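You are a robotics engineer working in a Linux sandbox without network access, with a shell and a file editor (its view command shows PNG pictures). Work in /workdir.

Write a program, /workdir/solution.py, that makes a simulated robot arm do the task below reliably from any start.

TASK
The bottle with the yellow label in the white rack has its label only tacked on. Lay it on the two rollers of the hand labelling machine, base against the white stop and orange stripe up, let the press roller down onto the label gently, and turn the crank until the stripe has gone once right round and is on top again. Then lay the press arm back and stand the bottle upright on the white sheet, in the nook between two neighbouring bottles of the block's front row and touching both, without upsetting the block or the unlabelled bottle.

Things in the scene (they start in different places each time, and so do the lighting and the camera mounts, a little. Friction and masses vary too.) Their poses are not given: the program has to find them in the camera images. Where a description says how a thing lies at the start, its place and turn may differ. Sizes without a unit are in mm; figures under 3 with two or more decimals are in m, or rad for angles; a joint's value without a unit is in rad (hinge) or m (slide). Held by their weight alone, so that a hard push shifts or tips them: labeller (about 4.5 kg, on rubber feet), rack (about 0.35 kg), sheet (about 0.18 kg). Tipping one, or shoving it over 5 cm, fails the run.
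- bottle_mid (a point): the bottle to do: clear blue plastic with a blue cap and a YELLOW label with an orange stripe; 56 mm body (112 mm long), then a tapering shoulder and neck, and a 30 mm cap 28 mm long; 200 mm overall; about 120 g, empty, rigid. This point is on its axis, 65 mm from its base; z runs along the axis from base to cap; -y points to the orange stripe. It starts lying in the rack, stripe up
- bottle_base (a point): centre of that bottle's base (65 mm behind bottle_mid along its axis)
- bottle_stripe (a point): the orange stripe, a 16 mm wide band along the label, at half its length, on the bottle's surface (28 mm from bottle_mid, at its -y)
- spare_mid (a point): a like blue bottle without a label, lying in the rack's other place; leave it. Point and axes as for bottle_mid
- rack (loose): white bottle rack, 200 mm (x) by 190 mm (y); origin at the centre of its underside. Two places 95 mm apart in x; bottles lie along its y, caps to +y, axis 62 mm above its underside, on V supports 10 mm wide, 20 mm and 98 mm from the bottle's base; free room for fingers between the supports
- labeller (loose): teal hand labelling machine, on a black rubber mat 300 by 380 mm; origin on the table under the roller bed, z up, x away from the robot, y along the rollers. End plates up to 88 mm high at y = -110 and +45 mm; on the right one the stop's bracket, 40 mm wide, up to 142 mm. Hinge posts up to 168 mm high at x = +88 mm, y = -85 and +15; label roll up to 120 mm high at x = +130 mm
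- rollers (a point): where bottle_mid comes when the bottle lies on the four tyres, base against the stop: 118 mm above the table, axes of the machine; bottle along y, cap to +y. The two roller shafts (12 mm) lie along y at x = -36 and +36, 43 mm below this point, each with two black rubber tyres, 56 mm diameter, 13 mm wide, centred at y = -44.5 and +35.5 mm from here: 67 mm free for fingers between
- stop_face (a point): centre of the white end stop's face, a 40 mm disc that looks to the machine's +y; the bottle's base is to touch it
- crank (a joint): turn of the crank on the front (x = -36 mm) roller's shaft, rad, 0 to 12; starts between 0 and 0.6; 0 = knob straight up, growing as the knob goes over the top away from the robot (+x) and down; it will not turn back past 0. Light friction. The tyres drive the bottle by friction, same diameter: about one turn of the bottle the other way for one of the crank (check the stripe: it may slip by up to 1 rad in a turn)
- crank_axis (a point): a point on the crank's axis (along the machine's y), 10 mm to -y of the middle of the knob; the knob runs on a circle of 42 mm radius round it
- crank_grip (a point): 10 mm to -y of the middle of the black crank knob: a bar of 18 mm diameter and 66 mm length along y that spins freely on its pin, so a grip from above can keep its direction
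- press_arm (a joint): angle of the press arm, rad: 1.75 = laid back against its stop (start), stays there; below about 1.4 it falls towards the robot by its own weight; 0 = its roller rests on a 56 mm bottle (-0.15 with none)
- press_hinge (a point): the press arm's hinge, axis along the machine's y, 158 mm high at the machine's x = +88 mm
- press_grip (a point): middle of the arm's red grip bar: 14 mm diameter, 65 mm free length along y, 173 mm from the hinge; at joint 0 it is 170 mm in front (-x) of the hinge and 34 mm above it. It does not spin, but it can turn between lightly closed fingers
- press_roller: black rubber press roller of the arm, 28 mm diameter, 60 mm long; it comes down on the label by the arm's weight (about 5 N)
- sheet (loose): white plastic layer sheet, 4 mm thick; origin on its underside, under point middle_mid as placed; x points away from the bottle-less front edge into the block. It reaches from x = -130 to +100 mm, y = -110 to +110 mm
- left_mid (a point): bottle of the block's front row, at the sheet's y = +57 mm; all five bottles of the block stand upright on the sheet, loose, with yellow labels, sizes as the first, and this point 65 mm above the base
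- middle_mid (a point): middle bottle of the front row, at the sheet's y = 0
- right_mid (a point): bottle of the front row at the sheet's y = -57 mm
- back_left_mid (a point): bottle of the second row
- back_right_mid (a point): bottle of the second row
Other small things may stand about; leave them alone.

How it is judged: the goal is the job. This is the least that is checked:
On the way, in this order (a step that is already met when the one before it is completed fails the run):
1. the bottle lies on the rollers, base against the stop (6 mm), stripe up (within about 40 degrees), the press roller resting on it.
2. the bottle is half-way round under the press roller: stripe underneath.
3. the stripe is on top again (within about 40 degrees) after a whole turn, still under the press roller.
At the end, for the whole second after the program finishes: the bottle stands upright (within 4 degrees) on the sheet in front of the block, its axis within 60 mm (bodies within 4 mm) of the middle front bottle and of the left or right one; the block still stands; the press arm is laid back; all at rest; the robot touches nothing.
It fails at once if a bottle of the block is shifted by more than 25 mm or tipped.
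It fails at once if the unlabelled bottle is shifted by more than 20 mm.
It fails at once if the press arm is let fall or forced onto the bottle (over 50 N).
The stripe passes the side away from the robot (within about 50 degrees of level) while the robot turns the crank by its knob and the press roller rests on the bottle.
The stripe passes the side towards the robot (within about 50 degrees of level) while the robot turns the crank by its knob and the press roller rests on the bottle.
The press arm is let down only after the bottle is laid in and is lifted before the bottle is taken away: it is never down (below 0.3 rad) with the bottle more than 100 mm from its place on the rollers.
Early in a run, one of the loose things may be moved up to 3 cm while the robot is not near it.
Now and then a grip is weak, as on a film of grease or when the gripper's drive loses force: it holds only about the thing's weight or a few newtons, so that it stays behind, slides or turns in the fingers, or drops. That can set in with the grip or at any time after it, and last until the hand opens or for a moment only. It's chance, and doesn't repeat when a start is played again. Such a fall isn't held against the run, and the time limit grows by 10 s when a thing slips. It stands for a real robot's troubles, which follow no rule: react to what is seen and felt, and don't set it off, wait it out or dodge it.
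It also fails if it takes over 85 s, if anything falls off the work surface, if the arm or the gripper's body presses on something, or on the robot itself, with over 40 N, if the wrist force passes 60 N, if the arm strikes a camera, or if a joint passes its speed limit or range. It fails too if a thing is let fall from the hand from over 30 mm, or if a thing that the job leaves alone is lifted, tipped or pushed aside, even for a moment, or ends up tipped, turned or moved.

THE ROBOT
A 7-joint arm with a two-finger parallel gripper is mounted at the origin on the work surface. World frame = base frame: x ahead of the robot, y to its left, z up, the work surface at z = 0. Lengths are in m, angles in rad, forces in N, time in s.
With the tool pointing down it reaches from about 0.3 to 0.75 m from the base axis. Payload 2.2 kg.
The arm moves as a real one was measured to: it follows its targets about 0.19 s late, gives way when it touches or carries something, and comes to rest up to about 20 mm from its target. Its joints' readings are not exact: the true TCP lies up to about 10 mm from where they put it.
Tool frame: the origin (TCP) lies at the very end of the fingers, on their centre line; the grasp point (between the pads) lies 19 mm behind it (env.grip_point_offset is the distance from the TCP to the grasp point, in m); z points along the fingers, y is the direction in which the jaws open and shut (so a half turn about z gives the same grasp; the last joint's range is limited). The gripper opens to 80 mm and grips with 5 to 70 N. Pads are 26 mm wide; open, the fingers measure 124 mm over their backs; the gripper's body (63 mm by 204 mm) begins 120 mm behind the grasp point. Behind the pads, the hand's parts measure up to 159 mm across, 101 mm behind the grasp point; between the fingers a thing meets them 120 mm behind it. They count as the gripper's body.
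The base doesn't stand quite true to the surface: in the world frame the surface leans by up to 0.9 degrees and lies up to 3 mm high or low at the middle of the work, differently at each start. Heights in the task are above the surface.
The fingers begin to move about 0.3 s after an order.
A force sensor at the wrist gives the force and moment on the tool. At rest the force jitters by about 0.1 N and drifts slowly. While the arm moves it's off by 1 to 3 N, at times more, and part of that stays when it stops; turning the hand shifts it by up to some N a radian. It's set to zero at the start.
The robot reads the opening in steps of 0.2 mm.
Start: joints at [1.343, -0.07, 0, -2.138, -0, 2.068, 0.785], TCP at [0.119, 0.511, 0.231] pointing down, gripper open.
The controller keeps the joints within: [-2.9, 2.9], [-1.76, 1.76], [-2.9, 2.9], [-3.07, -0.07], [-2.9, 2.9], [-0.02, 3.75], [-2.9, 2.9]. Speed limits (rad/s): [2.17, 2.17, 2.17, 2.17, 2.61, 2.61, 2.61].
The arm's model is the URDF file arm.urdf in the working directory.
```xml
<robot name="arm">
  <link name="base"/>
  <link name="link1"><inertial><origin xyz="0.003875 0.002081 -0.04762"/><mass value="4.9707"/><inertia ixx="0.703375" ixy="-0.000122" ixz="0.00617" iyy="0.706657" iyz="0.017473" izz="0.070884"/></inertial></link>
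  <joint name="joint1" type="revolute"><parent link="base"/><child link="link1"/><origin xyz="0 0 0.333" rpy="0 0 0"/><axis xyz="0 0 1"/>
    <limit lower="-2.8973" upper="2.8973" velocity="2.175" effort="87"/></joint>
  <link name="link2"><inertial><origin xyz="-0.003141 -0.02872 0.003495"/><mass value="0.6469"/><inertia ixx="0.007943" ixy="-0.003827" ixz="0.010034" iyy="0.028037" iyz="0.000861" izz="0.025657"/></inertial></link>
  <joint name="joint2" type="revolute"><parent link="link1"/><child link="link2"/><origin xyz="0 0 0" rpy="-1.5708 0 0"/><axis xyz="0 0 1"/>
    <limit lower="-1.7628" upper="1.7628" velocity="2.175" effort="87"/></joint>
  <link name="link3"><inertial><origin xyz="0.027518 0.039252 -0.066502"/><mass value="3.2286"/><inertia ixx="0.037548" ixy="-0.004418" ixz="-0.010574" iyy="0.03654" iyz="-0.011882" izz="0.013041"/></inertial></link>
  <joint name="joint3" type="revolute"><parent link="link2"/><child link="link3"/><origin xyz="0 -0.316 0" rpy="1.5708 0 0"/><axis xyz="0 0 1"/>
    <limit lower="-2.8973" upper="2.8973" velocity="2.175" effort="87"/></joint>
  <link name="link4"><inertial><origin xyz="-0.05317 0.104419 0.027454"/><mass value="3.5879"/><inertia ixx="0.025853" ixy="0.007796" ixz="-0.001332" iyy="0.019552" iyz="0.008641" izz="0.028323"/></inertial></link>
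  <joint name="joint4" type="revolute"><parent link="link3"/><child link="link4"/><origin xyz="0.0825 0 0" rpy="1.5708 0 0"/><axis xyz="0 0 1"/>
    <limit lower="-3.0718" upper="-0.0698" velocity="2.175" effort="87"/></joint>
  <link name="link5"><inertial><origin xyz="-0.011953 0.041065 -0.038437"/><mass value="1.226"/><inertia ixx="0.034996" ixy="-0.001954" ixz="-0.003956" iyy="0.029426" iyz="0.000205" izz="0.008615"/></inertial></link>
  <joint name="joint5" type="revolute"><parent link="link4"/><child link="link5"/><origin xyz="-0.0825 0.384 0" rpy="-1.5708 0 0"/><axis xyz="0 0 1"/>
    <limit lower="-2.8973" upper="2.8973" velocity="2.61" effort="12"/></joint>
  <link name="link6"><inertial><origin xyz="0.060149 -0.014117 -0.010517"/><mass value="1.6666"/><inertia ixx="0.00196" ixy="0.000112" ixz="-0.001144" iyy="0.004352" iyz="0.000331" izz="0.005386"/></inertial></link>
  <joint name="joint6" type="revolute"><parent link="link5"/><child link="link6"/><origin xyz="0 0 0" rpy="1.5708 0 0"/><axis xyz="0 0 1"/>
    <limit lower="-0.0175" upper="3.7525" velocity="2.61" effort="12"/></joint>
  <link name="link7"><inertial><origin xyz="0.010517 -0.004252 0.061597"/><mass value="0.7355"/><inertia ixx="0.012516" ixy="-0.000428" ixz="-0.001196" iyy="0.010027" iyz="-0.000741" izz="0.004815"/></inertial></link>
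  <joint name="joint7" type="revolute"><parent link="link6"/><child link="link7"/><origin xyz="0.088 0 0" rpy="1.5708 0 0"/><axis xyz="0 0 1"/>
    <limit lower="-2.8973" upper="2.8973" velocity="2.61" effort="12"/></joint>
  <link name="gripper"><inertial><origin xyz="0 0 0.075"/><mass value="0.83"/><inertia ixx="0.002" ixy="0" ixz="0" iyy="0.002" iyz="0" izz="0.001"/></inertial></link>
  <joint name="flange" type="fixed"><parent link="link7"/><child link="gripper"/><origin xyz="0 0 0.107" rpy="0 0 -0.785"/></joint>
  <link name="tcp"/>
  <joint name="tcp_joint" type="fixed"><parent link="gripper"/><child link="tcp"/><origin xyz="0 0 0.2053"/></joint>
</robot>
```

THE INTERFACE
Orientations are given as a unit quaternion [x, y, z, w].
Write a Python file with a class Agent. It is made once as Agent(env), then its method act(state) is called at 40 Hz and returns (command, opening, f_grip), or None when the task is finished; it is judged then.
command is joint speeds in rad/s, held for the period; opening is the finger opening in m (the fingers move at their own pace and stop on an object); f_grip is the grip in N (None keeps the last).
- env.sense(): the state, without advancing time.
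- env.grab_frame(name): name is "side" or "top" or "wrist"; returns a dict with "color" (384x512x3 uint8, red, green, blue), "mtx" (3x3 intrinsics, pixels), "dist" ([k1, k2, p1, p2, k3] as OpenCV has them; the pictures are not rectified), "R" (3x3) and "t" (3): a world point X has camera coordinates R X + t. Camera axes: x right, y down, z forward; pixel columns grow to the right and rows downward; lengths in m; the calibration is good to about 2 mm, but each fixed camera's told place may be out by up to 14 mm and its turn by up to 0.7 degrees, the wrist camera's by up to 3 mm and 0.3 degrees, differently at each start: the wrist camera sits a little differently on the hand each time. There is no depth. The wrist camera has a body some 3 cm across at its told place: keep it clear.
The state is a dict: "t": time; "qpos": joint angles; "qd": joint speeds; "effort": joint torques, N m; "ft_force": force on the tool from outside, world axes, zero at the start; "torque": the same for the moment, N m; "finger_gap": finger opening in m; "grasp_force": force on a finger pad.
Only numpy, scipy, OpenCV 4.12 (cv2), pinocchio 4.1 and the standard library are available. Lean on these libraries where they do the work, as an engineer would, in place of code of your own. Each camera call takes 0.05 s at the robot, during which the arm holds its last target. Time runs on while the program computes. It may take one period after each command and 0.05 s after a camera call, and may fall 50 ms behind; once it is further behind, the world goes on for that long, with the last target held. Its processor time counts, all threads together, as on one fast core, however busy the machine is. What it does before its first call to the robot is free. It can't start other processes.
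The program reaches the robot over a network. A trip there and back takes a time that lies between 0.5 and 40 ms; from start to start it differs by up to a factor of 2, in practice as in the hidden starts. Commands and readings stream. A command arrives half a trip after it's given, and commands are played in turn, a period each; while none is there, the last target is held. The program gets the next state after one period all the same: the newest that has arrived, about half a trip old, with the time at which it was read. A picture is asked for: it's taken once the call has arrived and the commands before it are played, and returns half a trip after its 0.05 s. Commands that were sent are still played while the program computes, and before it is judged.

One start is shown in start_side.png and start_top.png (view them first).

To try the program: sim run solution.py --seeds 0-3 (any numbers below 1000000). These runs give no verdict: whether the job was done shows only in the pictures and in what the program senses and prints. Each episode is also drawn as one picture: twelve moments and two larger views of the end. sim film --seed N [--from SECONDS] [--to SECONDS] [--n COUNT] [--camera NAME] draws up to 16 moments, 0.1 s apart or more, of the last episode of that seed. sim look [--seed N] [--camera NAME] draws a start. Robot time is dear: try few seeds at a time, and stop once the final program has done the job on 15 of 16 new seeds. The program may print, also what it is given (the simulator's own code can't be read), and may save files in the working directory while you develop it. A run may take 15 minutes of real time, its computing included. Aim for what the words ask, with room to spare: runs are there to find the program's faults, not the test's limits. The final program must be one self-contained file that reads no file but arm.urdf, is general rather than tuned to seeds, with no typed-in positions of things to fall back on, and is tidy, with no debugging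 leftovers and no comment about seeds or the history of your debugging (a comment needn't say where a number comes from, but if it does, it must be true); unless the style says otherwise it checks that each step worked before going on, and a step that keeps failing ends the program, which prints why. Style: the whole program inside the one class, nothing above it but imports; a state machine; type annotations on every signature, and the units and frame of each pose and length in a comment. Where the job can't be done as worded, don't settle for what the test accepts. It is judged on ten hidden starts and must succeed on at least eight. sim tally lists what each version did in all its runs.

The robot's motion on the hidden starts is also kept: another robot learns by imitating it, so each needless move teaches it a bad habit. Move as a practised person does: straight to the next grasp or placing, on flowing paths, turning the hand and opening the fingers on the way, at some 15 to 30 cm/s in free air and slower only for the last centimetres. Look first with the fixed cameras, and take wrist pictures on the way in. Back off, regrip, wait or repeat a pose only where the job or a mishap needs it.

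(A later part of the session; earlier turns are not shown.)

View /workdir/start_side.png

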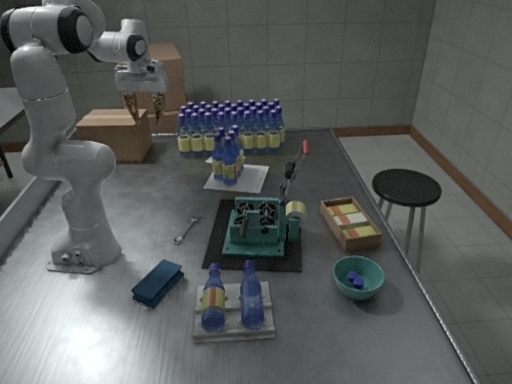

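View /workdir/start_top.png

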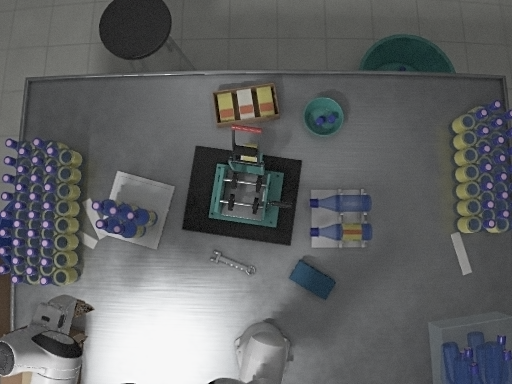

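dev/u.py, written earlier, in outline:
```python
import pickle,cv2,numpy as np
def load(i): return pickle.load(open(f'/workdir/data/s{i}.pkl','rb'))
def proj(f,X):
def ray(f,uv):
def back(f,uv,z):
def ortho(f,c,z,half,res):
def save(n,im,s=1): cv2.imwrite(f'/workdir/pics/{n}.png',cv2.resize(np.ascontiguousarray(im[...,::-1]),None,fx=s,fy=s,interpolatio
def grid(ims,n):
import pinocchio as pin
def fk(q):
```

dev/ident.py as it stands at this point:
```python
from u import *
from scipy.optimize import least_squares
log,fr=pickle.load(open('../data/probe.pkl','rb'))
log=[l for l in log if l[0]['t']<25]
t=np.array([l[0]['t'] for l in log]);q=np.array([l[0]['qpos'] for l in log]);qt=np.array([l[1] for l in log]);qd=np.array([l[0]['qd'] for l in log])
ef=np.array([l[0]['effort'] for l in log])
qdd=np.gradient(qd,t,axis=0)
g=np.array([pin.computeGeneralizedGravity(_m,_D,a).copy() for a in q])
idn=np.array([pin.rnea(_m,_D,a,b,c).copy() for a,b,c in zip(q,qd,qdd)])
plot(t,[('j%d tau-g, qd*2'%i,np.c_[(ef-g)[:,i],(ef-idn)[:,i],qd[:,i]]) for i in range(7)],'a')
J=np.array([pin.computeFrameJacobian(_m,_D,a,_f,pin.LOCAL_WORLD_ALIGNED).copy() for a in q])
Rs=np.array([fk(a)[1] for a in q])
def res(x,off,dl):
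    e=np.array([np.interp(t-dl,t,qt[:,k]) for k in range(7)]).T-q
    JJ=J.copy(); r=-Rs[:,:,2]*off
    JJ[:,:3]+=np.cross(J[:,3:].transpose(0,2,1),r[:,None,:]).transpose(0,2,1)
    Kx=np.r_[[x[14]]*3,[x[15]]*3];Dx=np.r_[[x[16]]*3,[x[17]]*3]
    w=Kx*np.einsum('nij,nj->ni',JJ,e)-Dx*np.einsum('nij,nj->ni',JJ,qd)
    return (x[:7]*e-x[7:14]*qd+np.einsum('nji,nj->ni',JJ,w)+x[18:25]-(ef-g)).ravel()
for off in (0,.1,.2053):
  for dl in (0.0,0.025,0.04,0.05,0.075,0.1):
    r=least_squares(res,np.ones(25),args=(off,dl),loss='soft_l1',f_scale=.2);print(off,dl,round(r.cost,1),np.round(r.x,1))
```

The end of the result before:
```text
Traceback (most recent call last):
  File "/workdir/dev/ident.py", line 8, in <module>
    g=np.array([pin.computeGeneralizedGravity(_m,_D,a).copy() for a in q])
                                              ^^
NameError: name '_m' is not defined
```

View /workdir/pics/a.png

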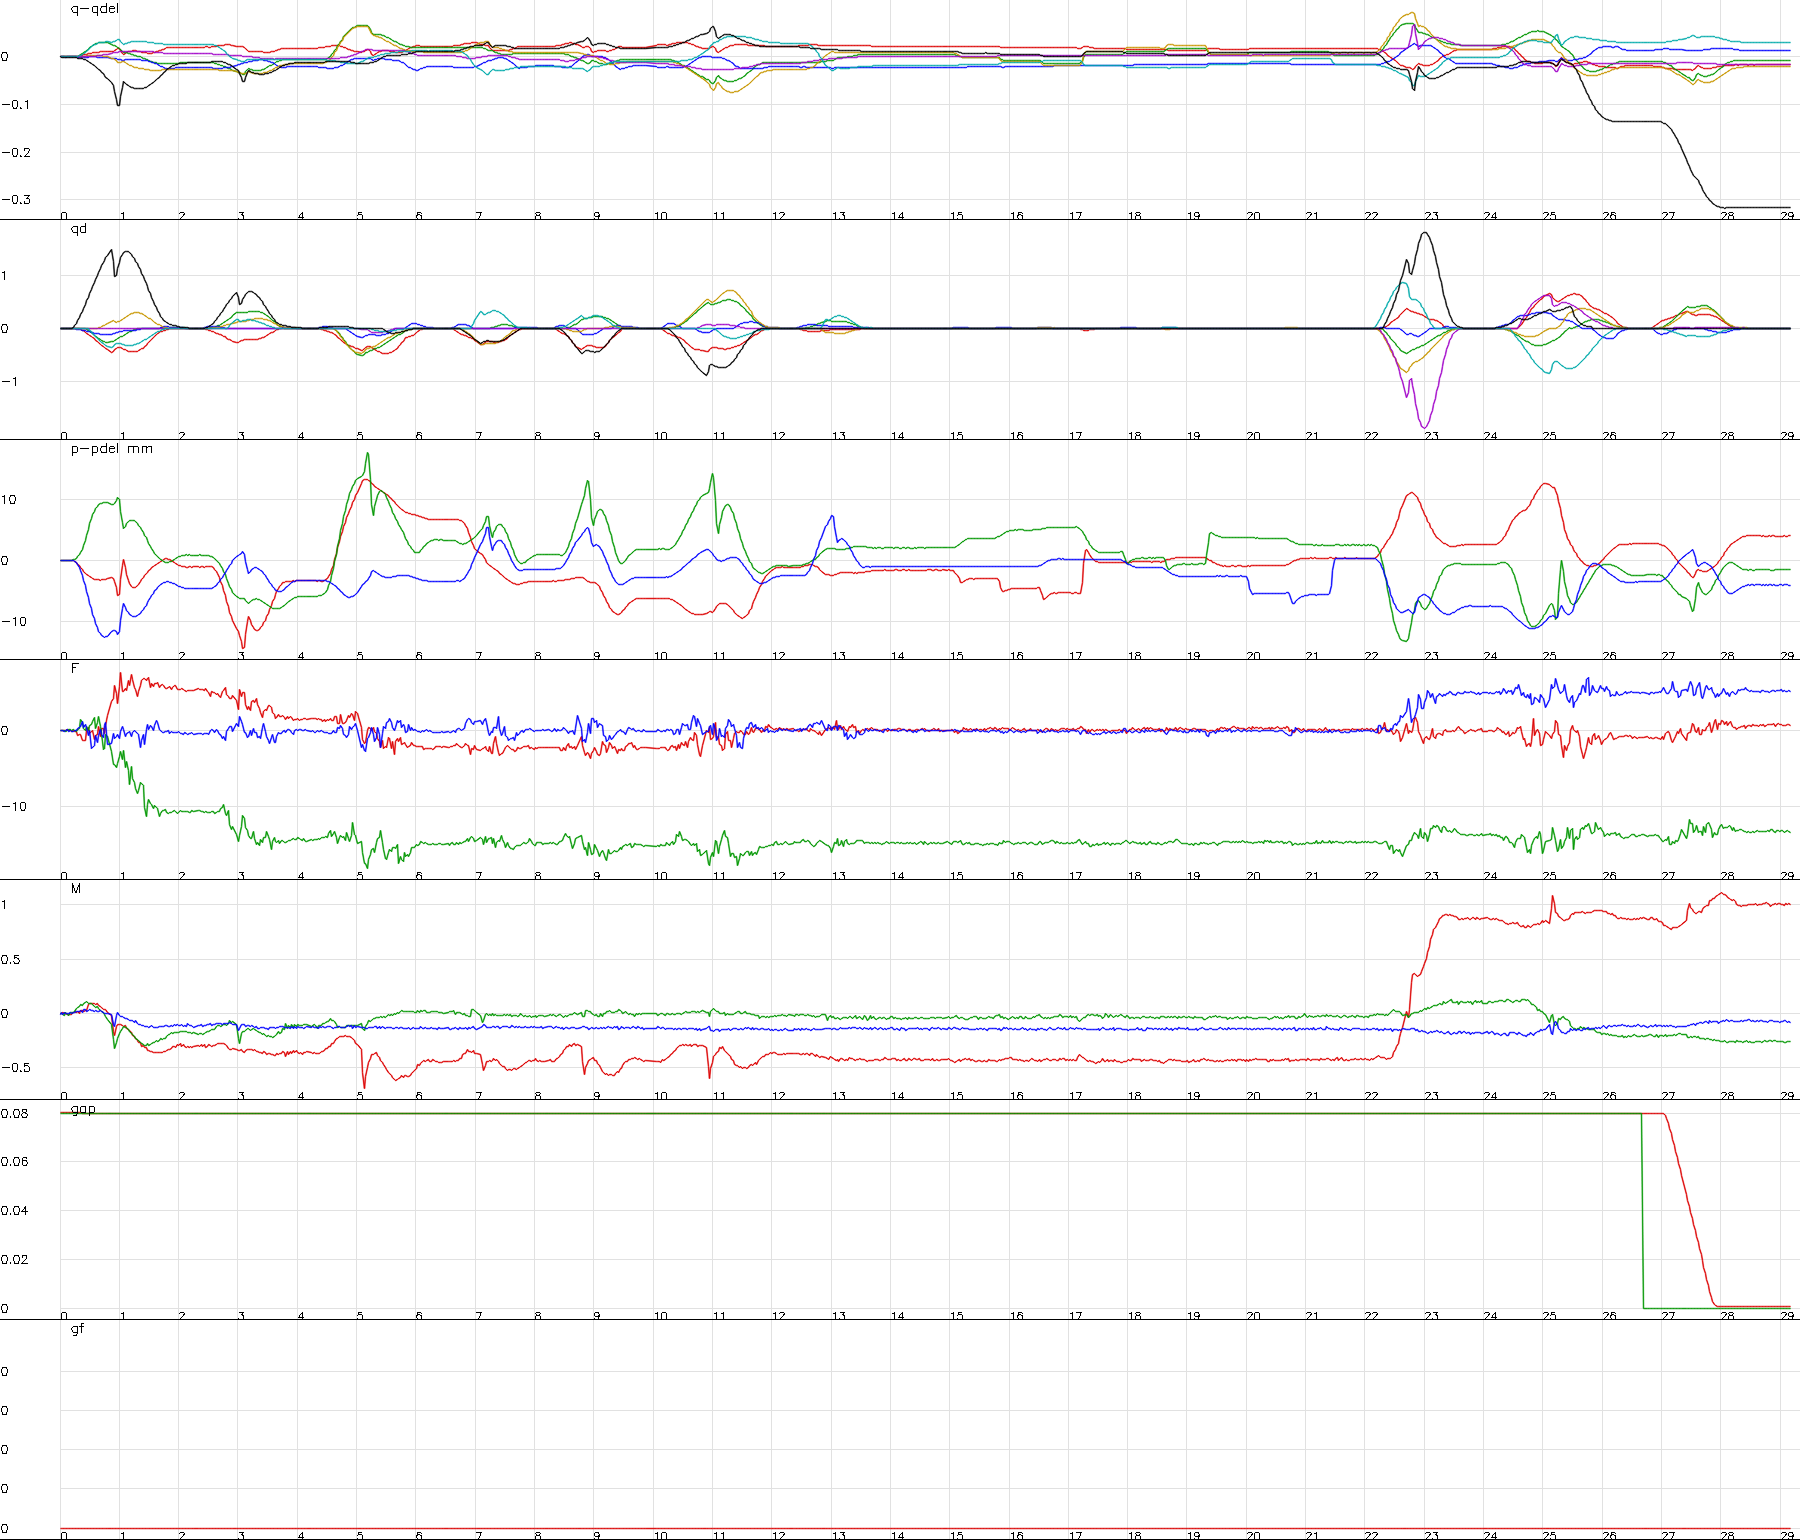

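```bash
cd /workdir/dev; sed -i '1a from u import _m,_D,_f' ident.py; python3 ident.py
```

View /workdir/pics/a.png

```text
0 0.0 205.3 [ 38.7  32.8  40.5  16.5  19.8  23.7   6.2   8.5   6.8   5.9   4.    3.4   4.1   0.9 105.1   0.2  15.9   0.3  -0.4  -1.4  -0.2   1.    0.    0.3  -0. ]
0 0.025 170.9 [ 45.5  37.   44.5  18.9  26.6  25.7   8.8   8.8   7.4   6.2   4.6   4.2   4.    1.3 137.    0.1  19.    0.3  -0.3  -1.3  -0.2   0.9   0.    0.3  -0. ]
0 0.04 151.0 [ 50.2  39.5  46.3  20.1  29.5  26.3  10.7   8.9   7.6   6.    4.9   4.4   3.8   1.5 158.    0.   20.4   0.3  -0.2  -1.2  -0.2   0.9   0.    0.2  -0. ]
0 0.05 138.9 [ 53.4  41.1  46.9  20.8  31.1  26.6  12.1   8.9   7.7   5.8   5.    4.4   3.6   1.7 173.1   0.   21.1   0.3  -0.1  -1.2  -0.3   0.8   0.    0.2   0. ]
0 0.075 124.0 [ 60.7  45.2  45.9  21.9  34.3  27.3  15.3   8.7   7.8   4.6   5.1   4.1   3.1   1.9 205.6  -0.5  21.2   0.2   0.   -1.1  -0.2   0.8   0.    0.2   0. ]
0 0.1 135.8 [ 66.3  49.4  43.6  22.8  37.1  28.4  16.9   7.6   7.7   2.8   4.9   3.6   2.7   1.8 224.5  -1.8  18.7   0.    0.1  -1.1  -0.2   0.8   0.    0.2   0. ]
0.1 0.0 193.9 [ 30.3  29.4  37.   16.4  21.4  24.7   6.    7.1   6.2   5.4   4.1   3.7   4.2   0.8 131.3   0.8  20.1   0.4  -0.5  -1.4  -0.1   1.    0.    0.3  -0. ]
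0.1 0.025 152.8 [ 35.4  32.8  42.5  18.7  28.3  27.2   8.    7.2   6.7   6.7   4.7   4.5   4.3   1.1 171.1   1.5  24.1   0.6  -0.4  -1.3  -0.1   0.9   0.    0.3  -0. ]
0.1 0.04 126.4 [ 39.   34.7  44.7  19.8  31.1  28.1   9.6   7.3   6.9   6.8   4.9   4.6   4.1   1.3 200.2   2.2  26.4   0.7  -0.3  -1.2  -0.2   0.9   0.    0.3  -0. ]
0.1 0.05 108.1 [ 42.   35.8  45.6  20.2  32.5  28.3  10.7   7.4   7.    6.8   5.    4.6   3.8   1.5 222.9   2.9  28.    0.8  -0.3  -1.2  -0.2   0.8   0.    0.2   0. ]
0.1 0.075 75.3 [ 49.1  38.1  46.4  20.5  34.8  28.3  12.8   7.3   7.1   6.1   5.    4.1   3.2   1.6 284.3   4.9  30.5   1.   -0.1  -1.1  -0.2   0.7   0.    0.2   0. ]
0.1 0.1 78.4 [ 55.   40.9  45.4  20.   36.5  28.2  13.6   6.7   7.1   4.7   4.7   3.4   2.5   1.4 340.9   6.4  29.5   1.   -0.   -1.   -0.1   0.6   0.    0.2   0.1]
0.2053 0.0 190.3 [ 23.7  25.1  34.   18.   23.5  23.9   5.6   6.    5.5   4.6   4.5   4.1   4.    0.8 143.8   1.3  22.2   0.5  -0.6  -1.4   0.    1.   -0.    0.4  -0. ]
0.2053 0.025 147.7 [ 26.7  27.1  39.7  20.6  29.5  26.4   7.2   5.9   5.8   6.1   5.    4.7   4.    1.  187.1   2.9  26.5   0.8  -0.5  -1.3  -0.1   1.   -0.    0.3  -0. ]
0.2053 0.04 118.8 [ 28.7  27.9  43.   21.8  31.6  27.2   8.2   5.8   5.9   6.8   5.2   4.7   3.9   1.2 220.7   4.5  29.4   1.1  -0.5  -1.2  -0.1   0.9  -0.    0.3  -0. ]
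0.2053 0.05 97.6 [ 30.5  28.   45.   22.5  32.6  27.4   8.9   5.7   6.    7.    5.3   4.5   3.7   1.2 247.7   6.   31.7   1.3  -0.4  -1.2  -0.1   0.9  -0.    0.3   0. ]
0.2053 0.075 50.7 [ 35.7  27.4  48.7  23.8  33.9  27.1  10.    5.6   5.8   6.9   5.4   3.9   3.1   1.3 322.2  10.4  35.8   1.7  -0.3  -1.1  -0.2   0.8   0.    0.2   0. ]
0.2053 0.1 35.3 [ 41.   26.2  50.5  24.5  34.8  26.1   9.5   5.2   5.7   5.9   5.1   3.2   2.3   1.  401.7  14.9  36.3   2.   -0.2  -0.9  -0.2   0.6   0.    0.2   0.1]
```

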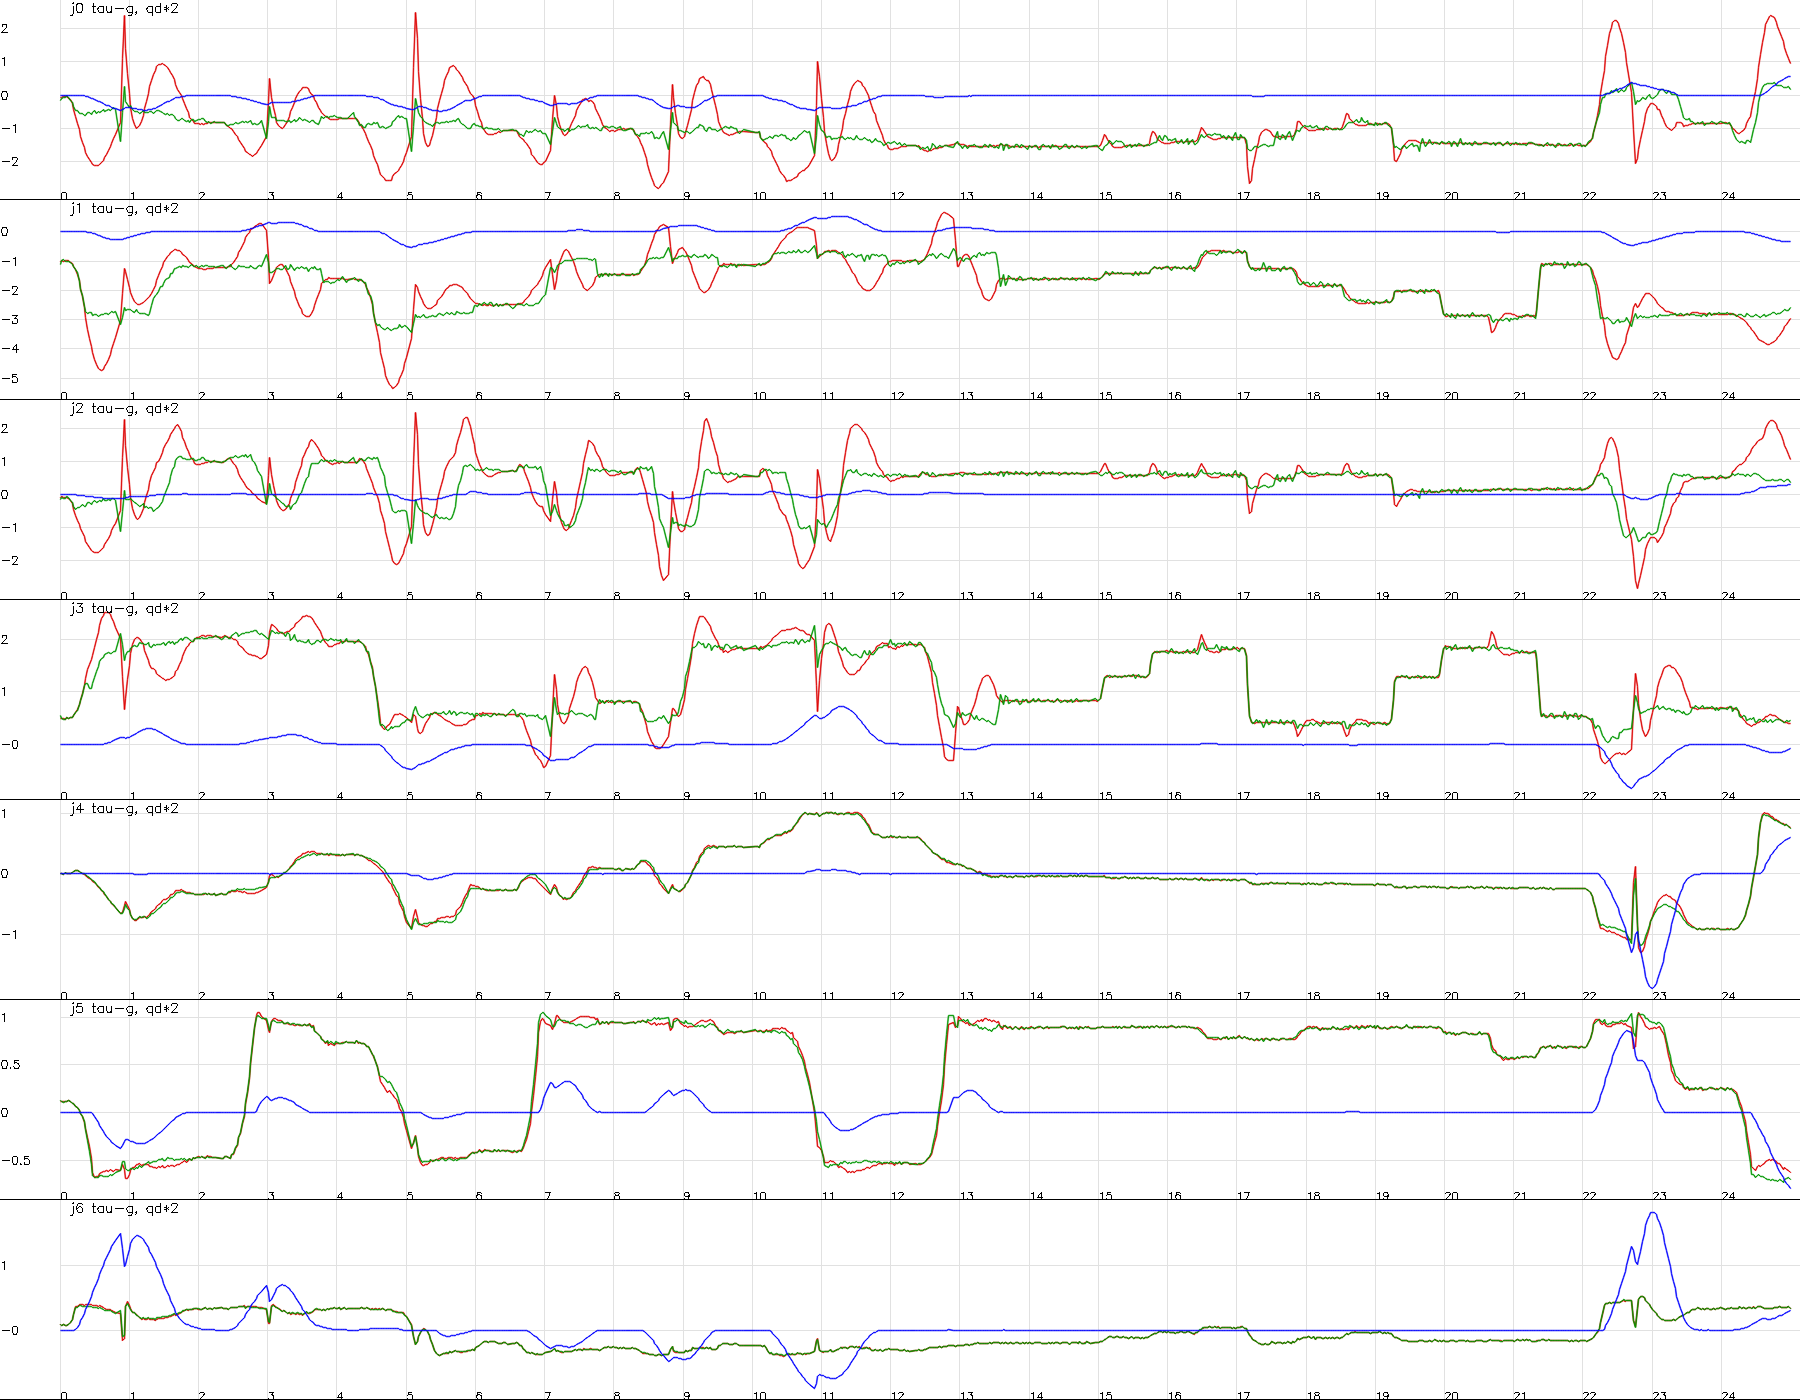

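```bash
cd /workdir/dev; python3 - <<'E'
from u import *
log,fr=pickle.load(open('../data/probe.pkl','rb'))
W=[f[2] for f in fr if f[1][0]=='w']
pickle.dump(W,open('../data/W.pkl','wb'))
save('a',grid([W[i]['color'] for i in (7,9,17,19)],2),2)
save('b',grid([W[i]['color'] for i in (13,15,3,8)],2),2)
E
```

View /workdir/pics/a.png

View /workdir/pics/b.png

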